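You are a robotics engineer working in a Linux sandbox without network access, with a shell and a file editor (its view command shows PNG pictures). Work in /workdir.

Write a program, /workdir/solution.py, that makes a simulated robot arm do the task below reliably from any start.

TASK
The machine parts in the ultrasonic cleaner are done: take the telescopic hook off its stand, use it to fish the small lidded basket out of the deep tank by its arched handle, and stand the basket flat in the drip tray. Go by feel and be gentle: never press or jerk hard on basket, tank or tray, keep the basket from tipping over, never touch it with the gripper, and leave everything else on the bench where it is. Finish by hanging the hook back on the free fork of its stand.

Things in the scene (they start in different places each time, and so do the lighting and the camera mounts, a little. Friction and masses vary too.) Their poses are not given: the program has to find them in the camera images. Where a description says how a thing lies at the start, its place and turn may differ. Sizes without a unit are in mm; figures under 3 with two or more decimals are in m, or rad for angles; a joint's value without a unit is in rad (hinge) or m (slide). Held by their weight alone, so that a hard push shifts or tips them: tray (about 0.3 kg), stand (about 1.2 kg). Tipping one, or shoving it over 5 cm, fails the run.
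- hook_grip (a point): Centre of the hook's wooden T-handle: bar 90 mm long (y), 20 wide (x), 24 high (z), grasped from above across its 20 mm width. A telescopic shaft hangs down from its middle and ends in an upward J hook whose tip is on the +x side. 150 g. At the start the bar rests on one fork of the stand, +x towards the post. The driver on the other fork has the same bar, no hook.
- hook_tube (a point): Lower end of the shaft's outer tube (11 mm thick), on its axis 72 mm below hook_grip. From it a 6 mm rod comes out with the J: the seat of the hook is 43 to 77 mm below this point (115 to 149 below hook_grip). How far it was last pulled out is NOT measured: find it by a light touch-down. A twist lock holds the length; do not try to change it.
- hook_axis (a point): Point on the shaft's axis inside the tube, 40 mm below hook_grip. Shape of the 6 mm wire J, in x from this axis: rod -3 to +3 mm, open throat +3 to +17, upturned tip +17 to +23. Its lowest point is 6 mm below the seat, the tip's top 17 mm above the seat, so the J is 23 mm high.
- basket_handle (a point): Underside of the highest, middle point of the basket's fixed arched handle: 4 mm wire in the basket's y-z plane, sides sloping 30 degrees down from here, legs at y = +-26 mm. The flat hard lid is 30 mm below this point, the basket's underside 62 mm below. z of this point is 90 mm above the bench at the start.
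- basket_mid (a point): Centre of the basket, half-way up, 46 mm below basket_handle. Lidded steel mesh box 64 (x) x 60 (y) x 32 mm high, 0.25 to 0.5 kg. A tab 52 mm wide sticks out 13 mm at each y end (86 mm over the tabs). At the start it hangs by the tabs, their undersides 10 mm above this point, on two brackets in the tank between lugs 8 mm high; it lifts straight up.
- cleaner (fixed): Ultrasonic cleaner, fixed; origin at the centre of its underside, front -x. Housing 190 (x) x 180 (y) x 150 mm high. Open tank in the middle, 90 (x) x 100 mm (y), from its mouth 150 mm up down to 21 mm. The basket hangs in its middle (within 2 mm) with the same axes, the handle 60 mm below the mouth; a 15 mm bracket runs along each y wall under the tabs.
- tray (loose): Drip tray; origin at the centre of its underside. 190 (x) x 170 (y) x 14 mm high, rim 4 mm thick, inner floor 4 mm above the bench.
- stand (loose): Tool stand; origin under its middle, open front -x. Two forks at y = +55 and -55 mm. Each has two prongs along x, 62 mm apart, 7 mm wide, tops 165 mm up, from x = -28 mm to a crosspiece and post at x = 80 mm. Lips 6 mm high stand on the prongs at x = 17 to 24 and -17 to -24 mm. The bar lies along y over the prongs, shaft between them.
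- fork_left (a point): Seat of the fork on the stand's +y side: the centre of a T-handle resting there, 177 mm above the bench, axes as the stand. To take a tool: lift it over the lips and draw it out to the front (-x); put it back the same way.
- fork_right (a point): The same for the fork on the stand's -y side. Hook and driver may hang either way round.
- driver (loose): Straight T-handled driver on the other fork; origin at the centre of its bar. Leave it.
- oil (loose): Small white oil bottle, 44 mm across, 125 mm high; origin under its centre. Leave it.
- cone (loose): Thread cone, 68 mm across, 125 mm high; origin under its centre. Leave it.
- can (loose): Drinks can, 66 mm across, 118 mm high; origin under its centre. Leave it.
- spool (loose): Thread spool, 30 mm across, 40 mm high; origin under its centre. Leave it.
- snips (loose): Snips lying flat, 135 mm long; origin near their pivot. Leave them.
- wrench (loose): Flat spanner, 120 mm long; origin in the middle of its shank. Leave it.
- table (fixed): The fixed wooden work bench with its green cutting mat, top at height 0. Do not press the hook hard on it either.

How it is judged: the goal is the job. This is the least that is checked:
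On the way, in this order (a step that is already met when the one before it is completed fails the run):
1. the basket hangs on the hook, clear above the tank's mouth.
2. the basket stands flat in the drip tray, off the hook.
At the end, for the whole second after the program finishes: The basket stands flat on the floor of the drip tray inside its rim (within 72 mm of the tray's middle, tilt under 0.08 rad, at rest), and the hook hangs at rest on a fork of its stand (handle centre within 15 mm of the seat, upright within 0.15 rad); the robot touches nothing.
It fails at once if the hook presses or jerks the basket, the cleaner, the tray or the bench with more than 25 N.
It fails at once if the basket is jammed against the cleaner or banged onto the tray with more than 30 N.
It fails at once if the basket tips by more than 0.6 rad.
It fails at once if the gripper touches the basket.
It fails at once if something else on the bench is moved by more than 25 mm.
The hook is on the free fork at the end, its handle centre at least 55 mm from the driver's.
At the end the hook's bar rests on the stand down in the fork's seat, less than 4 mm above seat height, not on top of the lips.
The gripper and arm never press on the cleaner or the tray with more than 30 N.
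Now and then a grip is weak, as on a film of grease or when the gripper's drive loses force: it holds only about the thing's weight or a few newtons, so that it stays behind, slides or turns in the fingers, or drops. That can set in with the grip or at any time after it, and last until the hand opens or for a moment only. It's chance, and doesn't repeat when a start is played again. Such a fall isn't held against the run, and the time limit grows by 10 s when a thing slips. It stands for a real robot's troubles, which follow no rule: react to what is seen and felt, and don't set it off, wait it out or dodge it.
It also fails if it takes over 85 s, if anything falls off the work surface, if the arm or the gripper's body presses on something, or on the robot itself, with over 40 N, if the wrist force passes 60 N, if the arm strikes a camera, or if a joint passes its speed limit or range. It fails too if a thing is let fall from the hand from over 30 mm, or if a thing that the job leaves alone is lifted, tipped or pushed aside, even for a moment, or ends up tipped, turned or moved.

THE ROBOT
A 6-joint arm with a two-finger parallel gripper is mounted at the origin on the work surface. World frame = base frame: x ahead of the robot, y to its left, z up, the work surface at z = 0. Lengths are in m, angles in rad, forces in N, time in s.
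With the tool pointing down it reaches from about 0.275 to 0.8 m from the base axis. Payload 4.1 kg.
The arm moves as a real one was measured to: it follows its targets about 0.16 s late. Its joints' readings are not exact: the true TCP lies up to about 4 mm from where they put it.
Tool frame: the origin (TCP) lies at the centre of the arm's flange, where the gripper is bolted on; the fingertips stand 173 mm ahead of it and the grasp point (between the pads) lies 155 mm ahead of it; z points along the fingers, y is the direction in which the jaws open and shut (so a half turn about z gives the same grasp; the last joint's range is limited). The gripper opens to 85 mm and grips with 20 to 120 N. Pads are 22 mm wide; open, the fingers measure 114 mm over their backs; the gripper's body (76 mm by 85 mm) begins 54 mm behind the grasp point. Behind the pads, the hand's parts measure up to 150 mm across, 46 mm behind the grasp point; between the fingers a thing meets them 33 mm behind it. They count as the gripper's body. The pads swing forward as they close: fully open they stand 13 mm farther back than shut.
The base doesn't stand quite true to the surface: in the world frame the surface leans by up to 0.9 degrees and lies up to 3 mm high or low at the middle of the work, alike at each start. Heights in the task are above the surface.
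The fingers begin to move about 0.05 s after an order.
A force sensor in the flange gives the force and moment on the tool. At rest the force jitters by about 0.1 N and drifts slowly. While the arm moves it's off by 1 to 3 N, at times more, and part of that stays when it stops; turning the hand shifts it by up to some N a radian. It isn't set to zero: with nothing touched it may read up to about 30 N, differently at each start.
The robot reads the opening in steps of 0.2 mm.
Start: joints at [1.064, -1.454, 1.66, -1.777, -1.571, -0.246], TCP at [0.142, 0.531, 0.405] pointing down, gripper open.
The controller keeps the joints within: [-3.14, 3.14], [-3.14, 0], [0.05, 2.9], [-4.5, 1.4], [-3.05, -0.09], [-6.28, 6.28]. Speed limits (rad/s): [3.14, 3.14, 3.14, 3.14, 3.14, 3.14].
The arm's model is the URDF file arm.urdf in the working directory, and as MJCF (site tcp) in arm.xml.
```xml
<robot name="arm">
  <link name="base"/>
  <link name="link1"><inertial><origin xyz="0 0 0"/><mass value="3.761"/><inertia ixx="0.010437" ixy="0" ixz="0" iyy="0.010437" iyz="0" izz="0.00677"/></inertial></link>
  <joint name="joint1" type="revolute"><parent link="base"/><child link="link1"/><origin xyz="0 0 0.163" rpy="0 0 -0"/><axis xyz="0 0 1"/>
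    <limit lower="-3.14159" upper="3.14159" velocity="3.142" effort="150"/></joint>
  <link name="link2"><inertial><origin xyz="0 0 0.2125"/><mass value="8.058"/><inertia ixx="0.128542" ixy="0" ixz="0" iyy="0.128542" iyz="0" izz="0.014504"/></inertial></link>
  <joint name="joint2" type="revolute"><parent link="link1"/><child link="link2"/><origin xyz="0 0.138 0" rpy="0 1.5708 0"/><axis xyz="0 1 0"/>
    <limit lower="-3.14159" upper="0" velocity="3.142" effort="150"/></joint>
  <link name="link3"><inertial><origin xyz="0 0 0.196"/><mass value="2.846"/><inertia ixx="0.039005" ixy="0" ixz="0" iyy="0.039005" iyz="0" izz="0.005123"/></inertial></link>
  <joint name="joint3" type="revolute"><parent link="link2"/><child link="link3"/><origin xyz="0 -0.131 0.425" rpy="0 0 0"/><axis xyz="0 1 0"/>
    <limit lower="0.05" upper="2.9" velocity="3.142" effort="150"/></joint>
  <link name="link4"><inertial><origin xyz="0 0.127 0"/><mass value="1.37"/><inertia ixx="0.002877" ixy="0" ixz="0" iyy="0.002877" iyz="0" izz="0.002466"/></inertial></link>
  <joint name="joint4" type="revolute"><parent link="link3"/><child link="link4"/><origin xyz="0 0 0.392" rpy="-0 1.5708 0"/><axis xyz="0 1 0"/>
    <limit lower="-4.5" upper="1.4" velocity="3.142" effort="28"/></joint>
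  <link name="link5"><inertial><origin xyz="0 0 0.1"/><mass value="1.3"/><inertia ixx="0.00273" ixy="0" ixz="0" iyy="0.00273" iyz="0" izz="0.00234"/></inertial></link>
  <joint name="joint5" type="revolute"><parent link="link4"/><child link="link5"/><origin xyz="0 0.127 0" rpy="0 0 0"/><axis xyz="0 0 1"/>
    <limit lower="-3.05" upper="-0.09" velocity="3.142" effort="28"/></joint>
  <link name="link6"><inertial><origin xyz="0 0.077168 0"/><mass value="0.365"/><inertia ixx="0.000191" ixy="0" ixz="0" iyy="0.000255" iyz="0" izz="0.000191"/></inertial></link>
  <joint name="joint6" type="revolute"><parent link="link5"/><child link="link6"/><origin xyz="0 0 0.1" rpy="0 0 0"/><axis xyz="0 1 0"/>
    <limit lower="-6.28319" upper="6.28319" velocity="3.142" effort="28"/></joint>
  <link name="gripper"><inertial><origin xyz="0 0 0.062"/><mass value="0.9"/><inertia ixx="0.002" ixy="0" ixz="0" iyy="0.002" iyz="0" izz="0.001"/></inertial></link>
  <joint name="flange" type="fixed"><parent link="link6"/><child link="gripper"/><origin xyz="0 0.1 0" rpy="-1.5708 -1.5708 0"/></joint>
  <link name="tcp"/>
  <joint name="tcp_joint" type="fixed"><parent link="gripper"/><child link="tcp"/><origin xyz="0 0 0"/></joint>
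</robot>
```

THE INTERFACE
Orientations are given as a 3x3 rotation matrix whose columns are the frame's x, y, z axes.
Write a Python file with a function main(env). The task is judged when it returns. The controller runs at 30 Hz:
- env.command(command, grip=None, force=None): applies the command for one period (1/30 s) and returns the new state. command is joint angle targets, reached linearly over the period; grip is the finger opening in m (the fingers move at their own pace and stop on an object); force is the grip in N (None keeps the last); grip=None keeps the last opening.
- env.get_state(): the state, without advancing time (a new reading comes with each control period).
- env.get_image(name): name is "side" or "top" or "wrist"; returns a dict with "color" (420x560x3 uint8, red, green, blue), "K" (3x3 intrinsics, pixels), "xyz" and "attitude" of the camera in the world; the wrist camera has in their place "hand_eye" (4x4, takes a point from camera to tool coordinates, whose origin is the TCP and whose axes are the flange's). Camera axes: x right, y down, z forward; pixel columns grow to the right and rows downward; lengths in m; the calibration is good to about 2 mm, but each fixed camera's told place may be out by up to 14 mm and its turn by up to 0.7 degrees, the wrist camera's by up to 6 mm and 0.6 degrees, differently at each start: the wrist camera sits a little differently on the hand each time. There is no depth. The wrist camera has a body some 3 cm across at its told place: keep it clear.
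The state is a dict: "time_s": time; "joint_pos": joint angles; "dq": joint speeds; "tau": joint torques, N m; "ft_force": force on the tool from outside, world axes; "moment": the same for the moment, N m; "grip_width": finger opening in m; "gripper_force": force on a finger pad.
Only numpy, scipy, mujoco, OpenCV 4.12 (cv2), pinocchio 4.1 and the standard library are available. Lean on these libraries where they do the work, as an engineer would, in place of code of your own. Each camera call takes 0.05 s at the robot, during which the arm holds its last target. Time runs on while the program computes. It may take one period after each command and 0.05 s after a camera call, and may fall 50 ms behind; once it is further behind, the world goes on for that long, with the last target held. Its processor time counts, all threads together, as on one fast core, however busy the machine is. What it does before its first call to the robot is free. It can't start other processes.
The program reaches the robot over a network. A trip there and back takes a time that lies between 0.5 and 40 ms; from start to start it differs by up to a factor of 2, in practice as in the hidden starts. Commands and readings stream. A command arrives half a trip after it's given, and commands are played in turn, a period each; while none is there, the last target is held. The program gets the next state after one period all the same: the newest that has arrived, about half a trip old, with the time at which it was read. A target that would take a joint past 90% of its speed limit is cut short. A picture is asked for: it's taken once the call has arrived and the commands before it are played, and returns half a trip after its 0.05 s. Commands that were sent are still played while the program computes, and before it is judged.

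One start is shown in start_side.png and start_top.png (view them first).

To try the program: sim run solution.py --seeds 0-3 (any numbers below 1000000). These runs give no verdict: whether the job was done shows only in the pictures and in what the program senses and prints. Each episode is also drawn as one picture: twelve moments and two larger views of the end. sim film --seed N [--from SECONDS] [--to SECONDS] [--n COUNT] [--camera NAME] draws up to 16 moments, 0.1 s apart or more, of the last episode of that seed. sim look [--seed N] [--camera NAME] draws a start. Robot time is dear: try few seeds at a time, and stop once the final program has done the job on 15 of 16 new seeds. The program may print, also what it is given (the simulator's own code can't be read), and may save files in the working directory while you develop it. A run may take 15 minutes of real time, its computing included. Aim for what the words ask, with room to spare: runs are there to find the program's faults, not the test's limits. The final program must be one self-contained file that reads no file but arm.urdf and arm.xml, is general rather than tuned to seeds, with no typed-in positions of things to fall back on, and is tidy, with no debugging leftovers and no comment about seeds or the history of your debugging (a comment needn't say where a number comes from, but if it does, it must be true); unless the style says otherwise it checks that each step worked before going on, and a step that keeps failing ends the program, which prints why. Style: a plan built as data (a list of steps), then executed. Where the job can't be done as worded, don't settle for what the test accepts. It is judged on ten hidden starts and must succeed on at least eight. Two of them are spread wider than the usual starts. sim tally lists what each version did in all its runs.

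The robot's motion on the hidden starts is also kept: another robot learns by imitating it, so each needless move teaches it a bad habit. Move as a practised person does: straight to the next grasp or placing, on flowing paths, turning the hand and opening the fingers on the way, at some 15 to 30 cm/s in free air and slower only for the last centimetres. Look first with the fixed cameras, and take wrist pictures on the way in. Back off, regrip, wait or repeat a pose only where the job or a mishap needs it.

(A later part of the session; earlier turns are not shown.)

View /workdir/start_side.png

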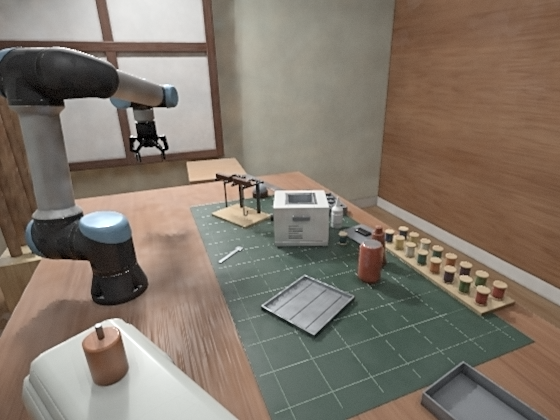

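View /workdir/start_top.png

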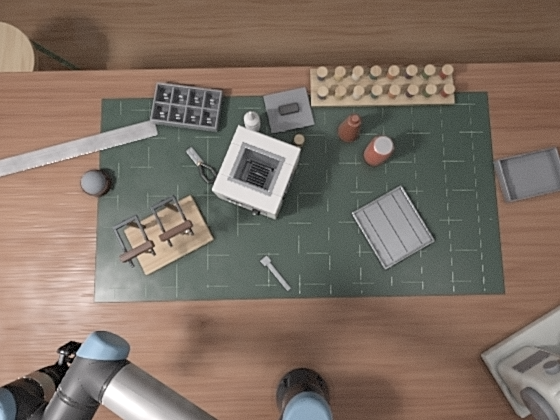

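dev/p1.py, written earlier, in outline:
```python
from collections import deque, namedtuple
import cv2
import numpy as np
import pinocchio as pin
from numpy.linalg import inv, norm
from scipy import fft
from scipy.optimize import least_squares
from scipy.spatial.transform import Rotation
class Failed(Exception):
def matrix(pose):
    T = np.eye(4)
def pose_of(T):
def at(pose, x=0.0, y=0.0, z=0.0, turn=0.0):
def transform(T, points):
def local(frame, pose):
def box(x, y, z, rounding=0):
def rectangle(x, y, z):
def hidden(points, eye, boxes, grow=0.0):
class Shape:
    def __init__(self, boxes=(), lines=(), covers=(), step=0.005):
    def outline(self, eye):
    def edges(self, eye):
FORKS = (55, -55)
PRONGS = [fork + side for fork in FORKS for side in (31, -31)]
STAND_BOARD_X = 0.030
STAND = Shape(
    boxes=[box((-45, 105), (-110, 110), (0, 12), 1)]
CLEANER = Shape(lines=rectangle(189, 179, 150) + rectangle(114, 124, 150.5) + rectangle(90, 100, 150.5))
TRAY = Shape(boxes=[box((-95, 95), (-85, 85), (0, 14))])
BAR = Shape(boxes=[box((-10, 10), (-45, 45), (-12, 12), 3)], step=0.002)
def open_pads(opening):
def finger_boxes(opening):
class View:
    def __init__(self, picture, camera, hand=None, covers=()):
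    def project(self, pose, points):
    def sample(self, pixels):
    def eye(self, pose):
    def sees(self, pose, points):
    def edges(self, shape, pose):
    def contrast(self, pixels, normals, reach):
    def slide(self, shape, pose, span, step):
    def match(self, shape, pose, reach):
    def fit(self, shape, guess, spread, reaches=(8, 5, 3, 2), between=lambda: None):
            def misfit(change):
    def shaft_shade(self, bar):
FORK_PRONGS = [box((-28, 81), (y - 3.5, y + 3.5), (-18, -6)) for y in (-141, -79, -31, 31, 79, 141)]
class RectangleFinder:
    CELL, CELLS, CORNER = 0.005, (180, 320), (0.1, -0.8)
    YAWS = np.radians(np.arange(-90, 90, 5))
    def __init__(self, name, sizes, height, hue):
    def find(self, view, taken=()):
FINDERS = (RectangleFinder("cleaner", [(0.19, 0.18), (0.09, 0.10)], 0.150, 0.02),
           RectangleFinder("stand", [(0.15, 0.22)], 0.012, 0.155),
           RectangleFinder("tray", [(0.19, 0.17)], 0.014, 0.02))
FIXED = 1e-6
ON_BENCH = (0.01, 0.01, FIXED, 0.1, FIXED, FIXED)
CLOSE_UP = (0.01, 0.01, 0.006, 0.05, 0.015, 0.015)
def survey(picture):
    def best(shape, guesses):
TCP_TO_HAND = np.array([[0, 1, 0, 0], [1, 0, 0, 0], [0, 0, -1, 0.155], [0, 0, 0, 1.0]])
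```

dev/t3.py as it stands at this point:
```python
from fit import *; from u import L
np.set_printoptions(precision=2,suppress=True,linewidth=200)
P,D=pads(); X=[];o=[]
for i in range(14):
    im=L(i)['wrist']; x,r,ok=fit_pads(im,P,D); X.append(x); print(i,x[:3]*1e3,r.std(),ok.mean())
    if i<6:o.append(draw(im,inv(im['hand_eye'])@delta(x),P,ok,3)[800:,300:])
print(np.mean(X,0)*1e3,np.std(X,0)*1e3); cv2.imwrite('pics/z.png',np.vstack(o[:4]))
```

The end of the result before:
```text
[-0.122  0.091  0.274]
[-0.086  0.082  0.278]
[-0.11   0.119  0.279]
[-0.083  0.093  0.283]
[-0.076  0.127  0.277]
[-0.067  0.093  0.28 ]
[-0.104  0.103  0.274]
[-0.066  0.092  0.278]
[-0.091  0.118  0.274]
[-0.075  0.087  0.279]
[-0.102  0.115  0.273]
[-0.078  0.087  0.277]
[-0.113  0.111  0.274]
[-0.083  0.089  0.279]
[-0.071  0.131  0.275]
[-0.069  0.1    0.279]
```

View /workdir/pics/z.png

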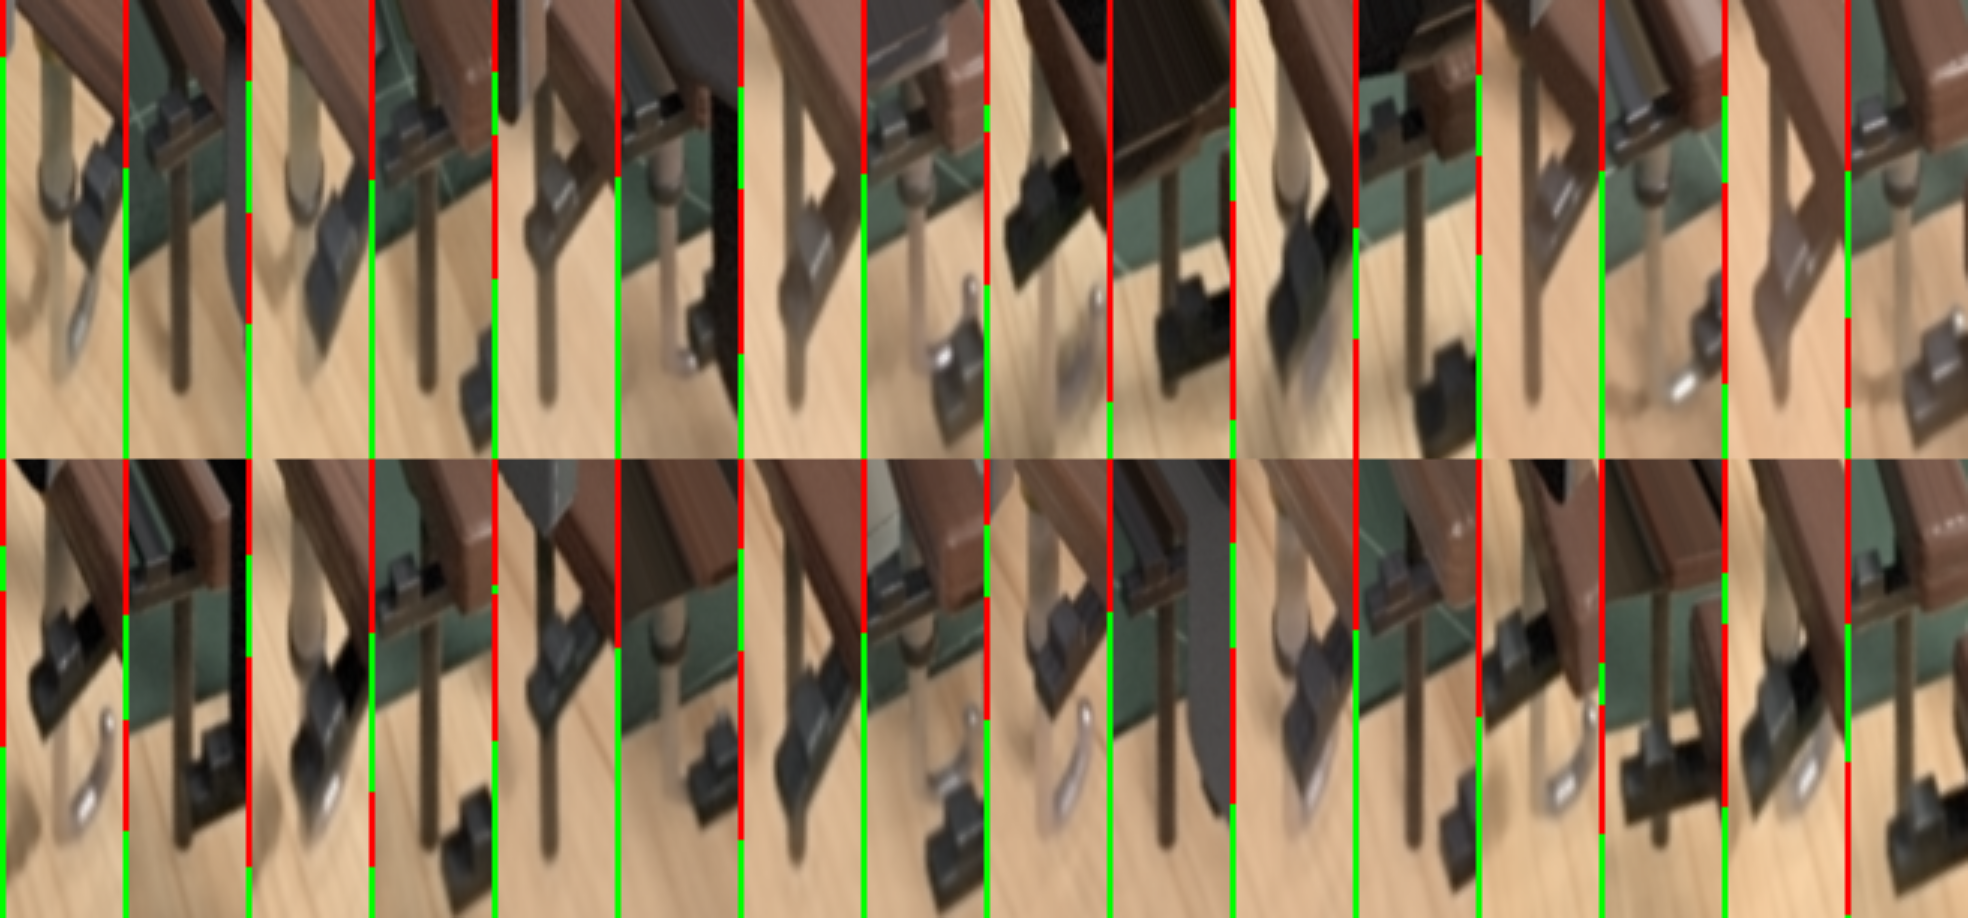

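```bash
cd /workdir; cat > dev/p2.py <<'E'


# ---------------------------------------------------------------- the arm

PERIOD = 1 / 30
FAST, CARRY, NEAR, SLOW, FEEL = 0.28, 0.20, 0.10, 0.04, 0.010
TURN_RATE = 1.2
MODEL = pin.buildModelFromUrdf("arm.urdf")


class Arm:
    """Leads the hand along a route of (pose, speed) legs; a moving average rounds corners and speed changes."""

    SMOOTHING = np.convolve(np.ones(11), np.ones(3)) / 33

    def __init__(self, env):
        self.env, self.data, self.tcp = env, MODEL.createData(), MODEL.getFrameId("tcp")
        self.state = env.get_state()
        self.joints = np.array(self.state["joint_pos"])
        self.target = self.lead = self.pose
        self.trail = deque([self.lead] * len(self.SMOOTHING), len(self.SMOOTHING))
        self.legs = deque()
        self.forces = deque([np.array(self.state["ft_force"])], 30)
        self.opening = self.squeeze = None
        self.camera = None

    def flange(self, joints):
        pin.framesForwardKinematics(MODEL, self.data, np.asarray(joints))
        return self.data.oMf[self.tcp]

    @property
    def pose(self):
        return pose_of(self.flange(self.state["joint_pos"]).homogeneous @ TCP_TO_HAND)

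    def solve(self, pose):
        goal, joints = pin.SE3(matrix(pose) @ inv(TCP_TO_HAND)), self.joints.copy()
        for _ in range(12):
            error = pin.log6(self.flange(joints).actInv(goal)).vector
            if abs(error).max() < 1e-6:
                return joints
            joints += np.linalg.solve(pin.computeFrameJacobian(MODEL, self.data, joints, self.tcp), error)
        raise Failed("the hand's target is out of reach")

    def tick(self):
        """One control period along the route."""
        time = PERIOD
        while self.legs and time > 0:
            pose, speed = self.legs[0]
            way = pose - self.lead
            way[3:] = (way[3:] + np.pi) % (2 * np.pi) - np.pi
            need = max(norm(way[:3]) / speed, abs(way[3:]).max() / TURN_RATE, 1e-9)
            self.lead = self.lead + way * min(time / need, 1)
            if need <= time:
                self.legs.popleft()
            time -= need
        self.trail.append(self.lead)
        self.target = self.SMOOTHING @ np.array(self.trail)
        self.joints = self.solve(self.target)
        self.state = self.env.command(self.joints, self.opening, self.squeeze)
        self.forces.append(np.array(self.state["ft_force"]))

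    def route(self, *legs):
        self.legs = deque(legs)

    def run(self, until=None):
        """Follow the route until its end is being led into; True if `until` was met first."""
        while self.legs:
            self.tick()
            if until and until():
                return True
        return False

    def finish(self, until=None):
        """Follow the route until the hand is at its end; True if `until` was met first."""
        if self.run(until):
            return True
        for _ in range(len(self.trail) + 8):
            if norm(self.pose[:3] - self.lead[:3]) < 0.0004 and norm(self.target - self.lead) < 1e-4:
                break
            self.tick()
            if until and until():
                return True
        return False

    def pass_by(self, pose):
        """Follow the route until the hand is about as near to the pose as it gets."""
        nearest = np.inf

        def passing():
            nonlocal nearest
            distance = norm(self.pose[:3] - pose[:3])
            nearest = min(nearest, distance)
            return distance < 0.012 or nearest < min(distance, 0.04)

        self.finish(passing)

    def halt(self, pose):
        """Drop the route and stay at the pose, which is close by."""
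        self.legs.clear()
        self.lead = pose
        self.trail.extend([pose] * len(self.trail))

    def wait(self, periods):
        for _ in range(periods):
            self.tick()

    def force(self, periods=2):
        return np.mean(list(self.forces)[-periods:], axis=0)

    def look(self, covers=()):
        """A wrist picture, placed by the joint readings from before and after it."""
        before = self.state
        picture = self.env.get_image("wrist")
        self.state = after = self.env.get_state()
        if self.camera is None:
            self.camera = calibrate_wrist(picture, after["grip_width"])
        late = min(0.05 / max(after["time_s"] - before["time_s"], 1e-3), 1)
        joints = late * np.array(before["joint_pos"]) + (1 - late) * np.array(after["joint_pos"])
        hand = self.flange(joints).homogeneous @ TCP_TO_HAND
        return View(picture, hand @ self.camera, pose_of(hand), finger_boxes(after["grip_width"]) + list(covers))
E
cat > dev/p3.py <<'E'


def main(env):
    cleaner, stand, tray = survey(env.get_image("top"))
    A = Arm(env); A.look(); mark=env.mark
    look = at(stand, -.115, .07, .28)
    A.route((look, FAST), (at(stand, -.04, .02, .27), .15)); A.pass_by(look)
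    v = A.look(); stand, q = v.fit(STAND, v.slide(STAND, stand, .036, .002), CLOSE_UP, between=A.tick)
    sh = [v.shaft_shade(at(stand, 0, y / 1000, .177)) for y in FORKS]; y = FORKS[np.argmax(sh)] / 1000
    print('stand', stand, q, sh)
    A.opening = .05; A.squeeze=80
    over = at(stand, 0, y, .245)
    A.route((over, CARRY), (at(stand, 0, y, .21), .06)); A.pass_by(over)
    v = A.look(); stand, q = v.fit(STAND, stand, CLOSE_UP, between=A.tick)
    bar, qb = v.fit(BAR, at(stand, 0, y, .177), (.004, .004, FIXED, .05, FIXED, FIXED))
    print('stand', stand, q, local(stand, bar), qb)
    A.route((at(bar, z=.012), NEAR), (bar, SLOW)); A.finish(); mark('close')
    A.opening = 0; A.wait(20); mark('lift'); print(A.state['grip_width'], A.state['gripper_force'])
    hover = at(cleaner, -.0335, 0, .335)
    A.route((at(bar, z=.014), SLOW), (at(bar, -.045, 0, .02), NEAR), (at(bar, -.06, 0, .16), FAST), (hover, FAST), (at(cleaner, -.0335, 0, .315), SLOW))
    A.pass_by(hover); HELD=[box((-12, 12), (-47, 47), (-14, 14))]
    v = A.look(HELD); cleaner, q = v.fit(CLEANER, v.slide(CLEANER, cleaner, .036, .002), (.01,.01,.006,.05,.005,.005), between=A.tick); print('cleaner', cleaner, q)
    p = at(cleaner, -.0335, 0, .265)
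    A.route((at(cleaner, -.0335, 0, .305), NEAR), (at(cleaner, -.0335, 0, .235), NEAR)); A.pass_by(p)
    v = A.look(HELD); cleaner, q = v.fit(CLEANER, cleaner, (.01,.01,.006,.05,.005,.005)); print('cleaner', cleaner, q)
    v.covers = v.covers[:-1]; h, q = v.fit(BAR, v.hand, (.004, .004, .004, FIXED, FIXED, FIXED)); print('held', local(v.hand, h), q)
    A.route((at(cleaner, -.0335, 0, .222), NEAR)); A.finish(); mark('feel')
    def touch(axis, thr):
        def f():
            F = np.array(A.forces); return (F[-1] - np.median(F[-15:-5], 0)) @ axis > thr
        return f
    A.route((at(cleaner, -.0335, 0, .175), FEEL)); up=np.array([0,0,1.])
    print(A.finish(touch(up, 2.5))); z = local(cleaner, A.pose)[2]; mark('touch'); print('touch z', z)
    A.halt(A.pose); A.route((at(cleaner, -.0335, 0, z + .003), SLOW)); A.finish(); mark('slide')
    A.route((at(cleaner, -.0095, 0, z + .003), .025)); A.finish(); A.wait(5); A.look(); mark('raise')
    A.route((at(cleaner, -.0095, 0, z + .04), .03), (at(cleaner, -.0095, 0, z + .175), NEAR)); A.finish(); A.wait(5); A.look(); mark('carry')
    tray[3] = cleaner[3]
    A.route((at(tray, -.01, 0, z + .17), CARRY), (at(tray, -.01, 0, z + .01), CARRY)); A.finish(); A.look(); mark('lower')
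    A.route((at(tray, -.01, 0, z - .034), .015)); A.finish(); mark('unhook')
    A.route((at(tray, -.01, 0, z - .06), FEEL)); print(A.finish(touch(up, 2.5))); z2 = local(tray, A.pose)[2]; print('z2', z2-z); mark('touch')
    A.halt(A.pose); A.route((at(tray, -.01, 0, z2 + .003), SLOW)); A.finish(); mark('out')
    A.route((at(tray, -.036, 0, z2 + .003), .03)); A.finish(); A.look()
    A.route((at(tray, -.04, 0, z2 + .06), NEAR), (at(tray, -.04, 0, .335), FAST), (at(bar, -.06, 0, .16), FAST), (at(bar, -.05, 0, .018), FAST), (at(bar, 0, 0, .014), NEAR)); A.finish(); mark('seat')
    A.route((at(bar, 0, 0, -.002), FEEL)); print(A.finish(touch(up, 2.5)),local(bar,A.pose)); A.halt(A.pose); mark('open')
    A.opening = .05; A.wait(15); A.route((at(bar, z=.07), CARRY)); A.finish(); A.look()
E
cat > dev/wrap.py <<'E'


import pickle as _pk
class _Env:
    def __init__(s,e): s.e=e; s.log=[]; s.ims=[]; s.marks=[]; s.t=0; s.tag=0
    def command(s,q,grip=None,force=None):
        st=s.e.command(q,grip,force); s.log.append((np.array(q),grip,st)); s.t=st['time_s']; s.last=st; return st
    def get_state(s): return s.e.get_state()
    def get_image(s,n):
        im=s.e.get_image(n); s.ims.append((n,im,getattr(s,'last',None),s.e.get_state()))
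        if n=='top' and not s.tag: s.tag=int(im['xyz'][0]*1e7)
        return im
    def mark(s,m): s.marks.append((s.t,m))
_main=main
def main(env):
    np.set_printoptions(precision=4,suppress=True,linewidth=200)
    e=_Env(env)
    try: _main(e)
    finally:
        _pk.dump(dict(log=e.log,ims=e.ims,marks=e.marks),open(f'data/run_{e.tag}.pkl','wb')); print('tag',e.tag)
E
cat > dev/plot.py <<'E'
import sys,pickle,glob,os; from p1 import *
m=pin.buildModelFromUrdf('arm.urdf');da=m.createData()
def fk(q): pin.framesForwardKinematics(m,da,q); return da.oMf[m.getFrameId('tcp')].homogeneous@TCP_TO_HAND
def load(tag): return pickle.load(open(f'data/run_{tag}.pkl','rb'))
def plot(d,t0=0,t1=1e3,W=1800,H=230):
    L=[l for l in d['log'] if t0<=l[2]['time_s']<=t1]; t=np.array([l[2]['time_s'] for l in L]); g=lambda k:np.array([l[2][k] for l in L])
    P=np.array([fk(q)[:3,3] for q in g('joint_pos')]); V=np.gradient(P,t,axis=0)
    rows=[('F',g('ft_force')-g('ft_force')[0]),('Fz',(g('ft_force')-g('ft_force')[0])[:,2:]),('M',g('moment')-g('moment')[0]),('z',P[:,2:]),('v',np.c_[V,norm(V,axis=1)]),('grip',np.c_[g('grip_width')*1e3,g('gripper_force')])]
    out=[]
    for n,Y in rows:
        I=np.full((H,W,3),255,np.uint8); lo,hi=Y.min(),Y.max()+1e-9; X=lambda t_:50+(t_-t[0])/(t[-1]-t[0])*(W-60); Yp=lambda y:H-10-(y-lo)/(hi-lo)*(H-25)
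        for y in np.linspace(lo,hi,5): cv2.line(I,(50,int(Yp(y))),(W,int(Yp(y))),(225,)*3); cv2.putText(I,f'{y:.3g}',(0,int(Yp(y))),0,.4,(0,0,0))
        for s in range(int(t[0])+1,int(t[-1])+1): cv2.line(I,(int(X(s)),0),(int(X(s)),H),(235,)*3); cv2.putText(I,str(s),(int(X(s)),H-2),0,.35,(0,0,0))
        for s,k in d['marks']: cv2.line(I,(int(X(s)),0),(int(X(s)),H),(200,150,200)); cv2.putText(I,k,(int(X(s)),22),0,.4,(150,0,150))
        for j in range(Y.shape[1]): cv2.polylines(I,[np.c_[X(t),Yp(Y[:,j])].astype(np.int32)],False,[(0,0,255),(0,160,0),(255,0,0),(0,0,0)][j],1,cv2.LINE_AA)
        cv2.putText(I,n,(55,12),0,.5,(0,0,0)); out.append(I)
    return np.vstack(out)
if __name__=='__main__':
    d=load(sys.argv[1]); cv2.imwrite('pics/p.png',plot(d,*map(float,sys.argv[2:])))
    ims=[i[1]['color'][:,:,::-1] for i in d['ims'] if i[0]=='wrist'][1:]; ims+=[0*ims[0]]*(-len(ims)%3)
    cv2.imwrite('pics/w.png',np.vstack([np.hstack(ims[i:i+3]) for i in range(0,len(ims),3)]))
E
cat dev/p1.py dev/p2.py dev/p3.py dev/wrap.py > dev/run.py; sim run dev/run.py --seeds 1 | tee o.txt; python dev/plot.py $(grep tag o.txt | awk '{print $2}')
```

View /workdir/pics/p.png

View /workdir/pics/w.png

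```text
seed 1: stopped at 25.99 s: the force at the wrist passed 60 N (25.99 s, 0.09 s of it while the program computed)
  peaks (forces smoothed over 0.04 s; joint_speed as a share of its limit): {'wrist_N': 60.7, 'joint_speed': 0.51}
  printed:
    stand [ 0.4251  0.3698  0.0003  0.4511 -0.0143 -0.0116] 0.85 [np.float32(0.41200754), np.float32(0.6084618)]
    stand [ 0.4249  0.3708  0.0012  0.453  -0.012  -0.0092] 0.9285714285714285 [ 0.0006 -0.0558  0.177 ] 0.6896551724137931
    0.0189 78.29247236251831
    cleaner [ 0.5028 -0.0831  0.0062  0.194  -0.0007  0.0003] 0.9484536082474228
    cleaner [ 0.5032 -0.0838  0.0058  0.1949 -0.0019  0.0007] 0.8232558139534883
    held [-0.0016  0.0017  0.0067] 0.9545454545454546
    True
    touch z 0.2034720736117062
    tag 3578224
seed 1 drawn, picture: /workdir/pics/film_25_1.png
1 run
```

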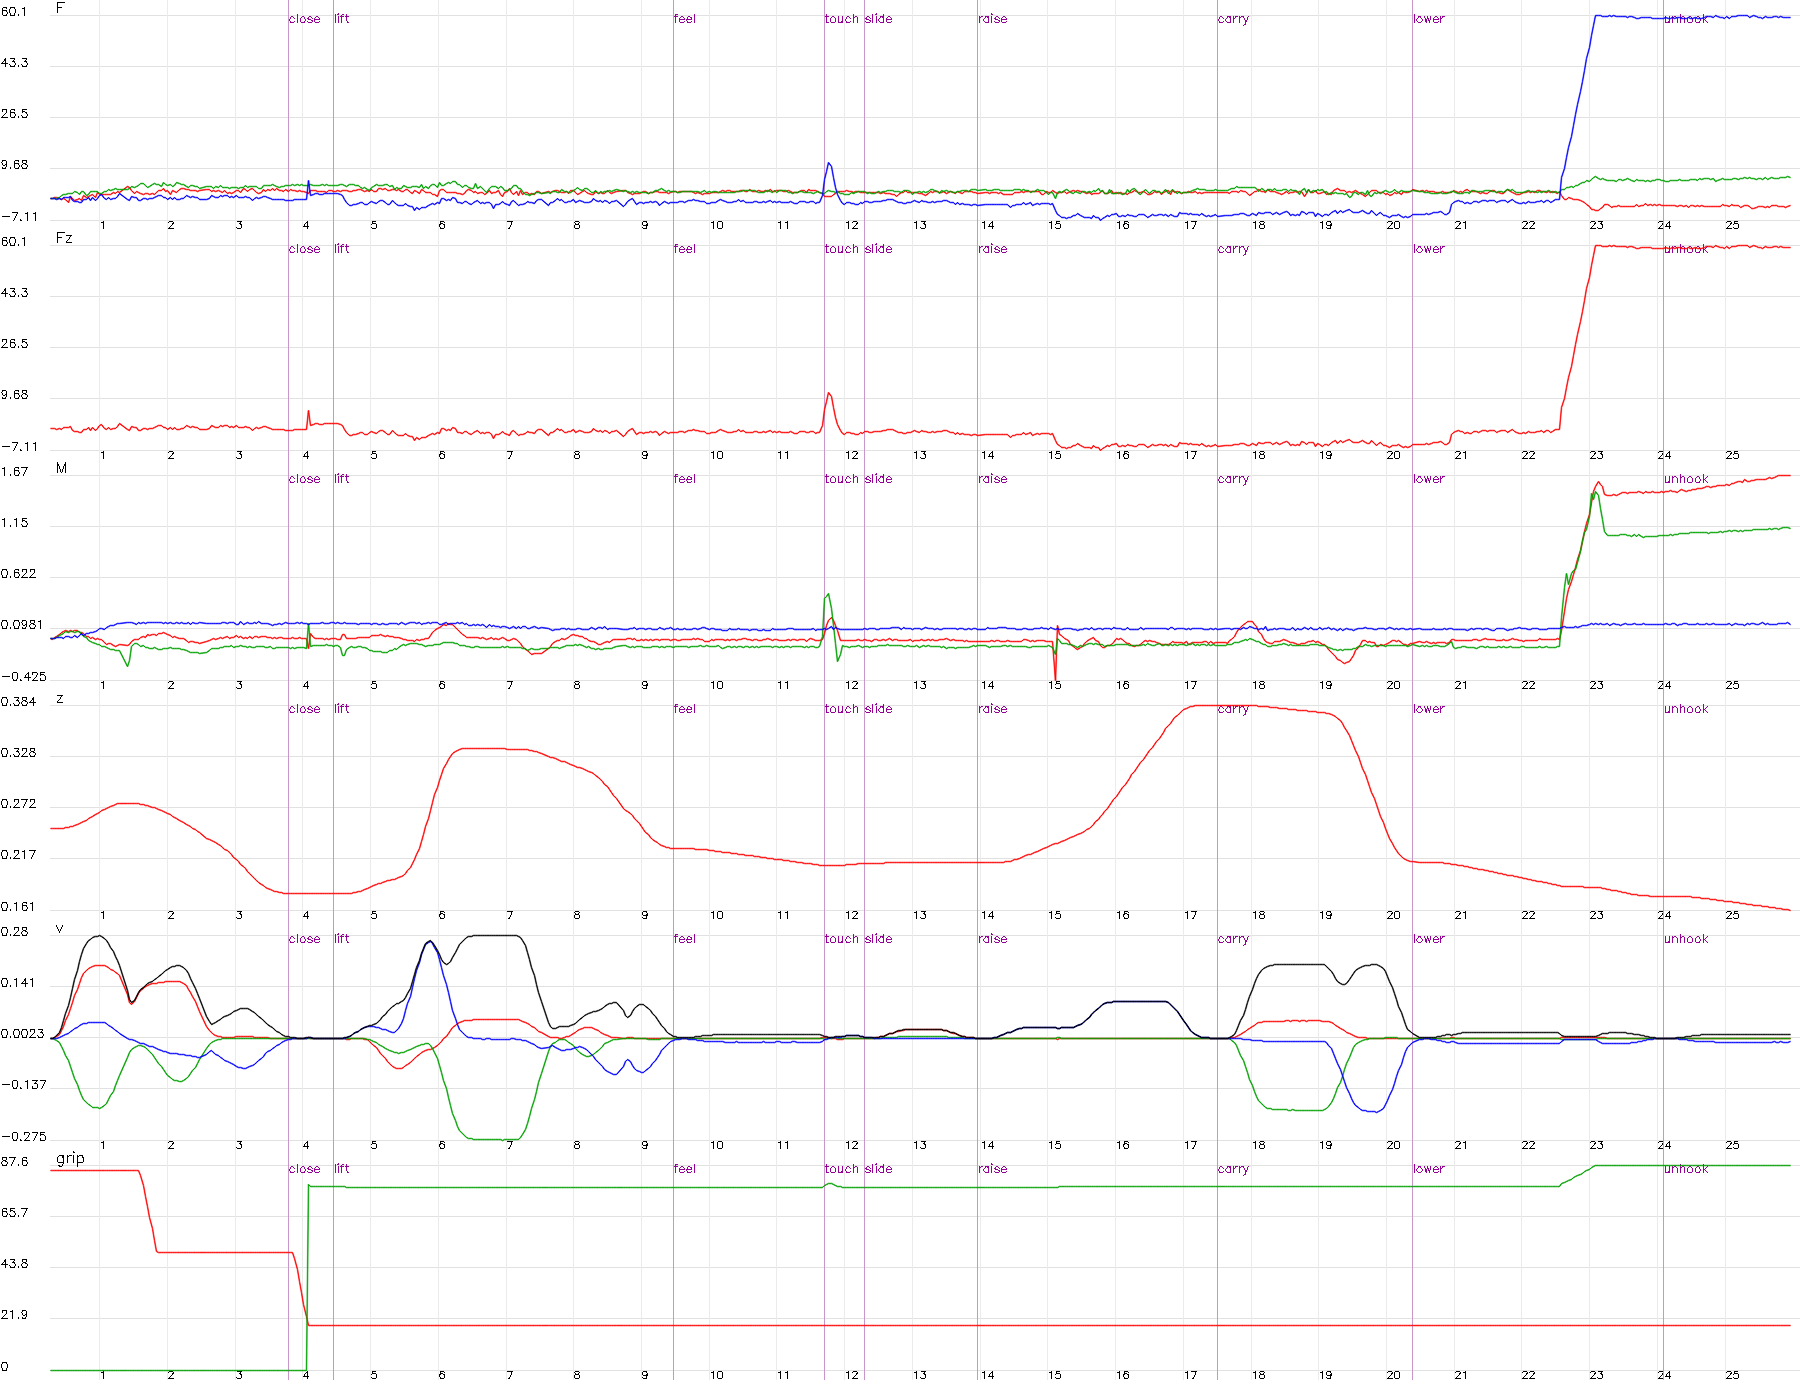

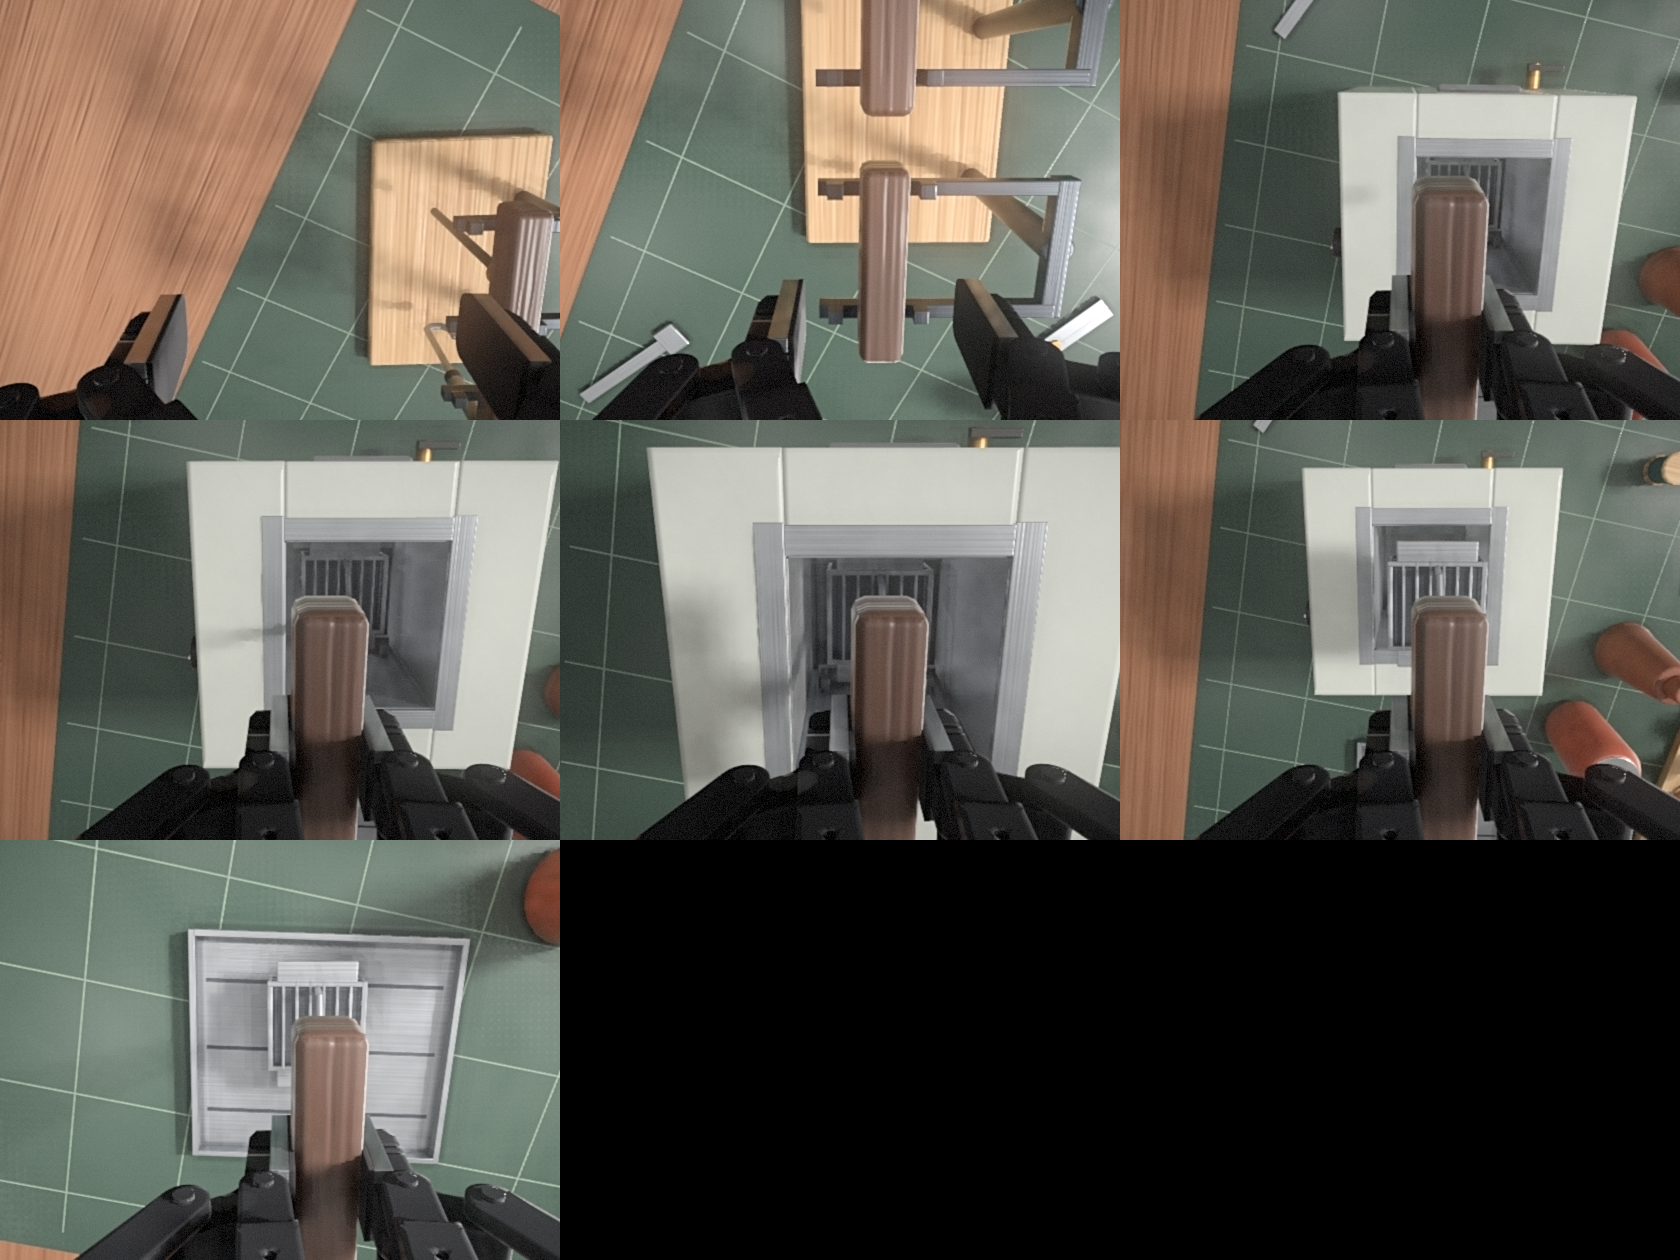

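```bash
cd /workdir; cat > dev/v.py <<'E'
from plot import *
np.set_printoptions(precision=4,suppress=True,linewidth=200)
def views(d):
    W=[i for i in d['ims'] if i[0]=='wrist']; cam=calibrate_wrist(W[0][1],.0854); V=[]
    for _,im,a,b in W[1:]:
        late=min(.05/(b['time_s']-a['time_s']),1); H=fk(late*a['joint_pos']+(1-late)*b['joint_pos']); v=View(im,H@cam,pose_of(H),finger_boxes(b['grip_width'])); v.raw=im['color']; v.t=b['time_s']; V.append(v)
    return V
def show(v,items,s=3):
    o=cv2.resize(v.raw[:,:,::-1],None,fx=s,fy=s,interpolation=cv2.INTER_CUBIC)
    for sh,p in items:
        for u in v.edges(sh,p)[1]: cv2.circle(o,tuple(int(x) for x in np.rint(((u+.5)*s-.5)*4)),5,(0,255,0),-1,shift=2)
    return o
E
cat > dev/t7.py <<'E'
from v import *
d=load(3578224); V=views(d); o=[]
s=np.array([0.4249,0.3708,0.0012,0.453,-0.012,-0.0092]); 
b,q=V[1].fit(BAR,at(s,0,-.055,.177),(.004,.004,.01,.05,FIXED,FIXED)); print(local(s,b),q); o.append(show(V[1],[(BAR,b),(STAND,s)])[400:1200,700:1300])
for v in (V[3],V[6]):
    h,q=v.fit(BAR,v.hand,(.004,.004,.004,FIXED,FIXED,FIXED)); print(local(v.hand,h),q); o.append(show(v,[(BAR,h)])[400:1200,700:1300])
cv2.imwrite('pics/z.png',np.hstack(o))
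for q,g,s in d['log']:
    if 11.4<s['time_s']<12.1 or 22.4<s['time_s']<22.8: print(round(s['time_s'],3),round(fk(q)[2,3]*1e3,2),round(fk(s['joint_pos'])[2,3]*1e3,2),s['ft_force'],s['moment'])
E
python dev/t7.py
```

View /workdir/pics/z.png

```text
[ 0.0009 -0.0563  0.1747] 0.7413793103448276
[-0.0016  0.0017  0.0067] 0.9545454545454546
[-0.0017  0.0008  0.0035] 0.6590909090909091
11.433 210.03 211.68 [  4.4518 -15.9002  -9.3835] [-0.2343 -0.0198 -0.1015]
11.467 209.69 211.35 [  5.3162 -15.9963  -9.2315] [-0.2173 -0.0315 -0.1052]
11.5 209.36 211.01 [  5.014  -15.9995  -9.1646] [-0.213  -0.0227 -0.1065]
11.533 209.03 210.67 [  5.1611 -16.3201  -9.1189] [-0.2171 -0.0282 -0.095 ]
11.567 208.69 210.34 [  4.9852 -15.87    -9.6434] [-0.2292 -0.0302 -0.1094]
11.6 208.36 210.01 [  4.7437 -15.4839  -9.2823] [-0.2248 -0.0297 -0.1031]
11.633 208.03 209.67 [  4.6247 -15.7553  -9.2917] [-0.2256 -0.0193 -0.1001]
11.667 207.69 209.34 [  4.2769 -16.3114  -7.1113] [-0.2136  0.0782 -0.0995]
11.7 207.36 209.16 [  3.0827 -16.0776  -1.9758] [-0.1615  0.4671 -0.0938]
11.733 209.2 209.06 [  3.2511 -15.6705   0.7536] [-0.0717  0.4875 -0.1012]
11.767 209.33 208.97 [  3.134  -15.3097   3.7964] [-0.0233  0.5141 -0.0945]
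11.8 209.54 208.99 [  3.1916 -15.5017   2.3267] [ 0.0062  0.3606 -0.074 ]
11.833 209.8 209.09 [  3.7091 -15.6254  -1.0388] [-0.0252  0.1931 -0.0984]
11.867 210.07 209.19 [  4.2185 -15.7613  -4.3143] [-0.0716  0.0099 -0.0877]
11.9 210.35 209.29 [  4.835  -15.6176  -6.7354] [-0.1243 -0.174  -0.0936]
11.933 210.62 209.39 [  4.9229 -16.2476  -8.6013] [-0.2298 -0.1028 -0.1025]
11.967 210.89 209.51 [  4.8887 -16.3535  -9.6682] [-0.2329 -0.0169 -0.1044]
12.0 211.16 209.68 [  4.9527 -16.5649 -10.0197] [-0.2269 -0.0191 -0.101 ]
12.033 211.44 209.9 [  5.0592 -16.4395  -9.5499] [-0.2325 -0.0187 -0.1071]
12.067 211.71 210.16 [  4.8556 -16.6486  -9.4726] [-0.2299 -0.0333 -0.1056]
22.425 186.97 189.45 [  4.5565 -15.629   -9.4655] [-0.2213 -0.0347 -0.0901]
22.458 186.47 188.95 [  4.688 -16.067  -9.174] [-0.2164 -0.0306 -0.0936]
22.492 185.97 188.46 [  4.5801 -15.72    -8.4332] [-0.216  -0.03   -0.0904]
22.525 185.47 187.95 [  4.2797 -15.9434  -8.4714] [-0.2079 -0.0209 -0.0925]
22.558 184.97 187.45 [  4.7434 -15.8125  -8.4756] [-0.2199 -0.0226 -0.0969]
22.592 184.47 187.05 [  3.4959 -14.9218  -1.2934] [-0.1266  0.2779 -0.0863]
22.625 183.97 186.91 [  2.1597 -14.8128   1.8511] [ 0.0681  0.5822 -0.0775]
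22.658 183.47 186.79 [  2.1617 -14.3104   5.5131] [ 0.1982  0.7182 -0.0826]
22.692 182.97 186.67 [  2.7564 -14.2714   8.7901] [ 0.2951  0.6132 -0.0793]
22.725 182.47 186.56 [  2.534  -13.8842  12.1015] [ 0.3732  0.7218 -0.0792]
22.758 181.97 186.45 [  2.3226 -14.1241  15.8249] [ 0.4497  0.7546 -0.0839]
22.792 181.47 186.35 [  2.3495 -13.6892  19.2901] [ 0.5208  0.7585 -0.077 ]
```

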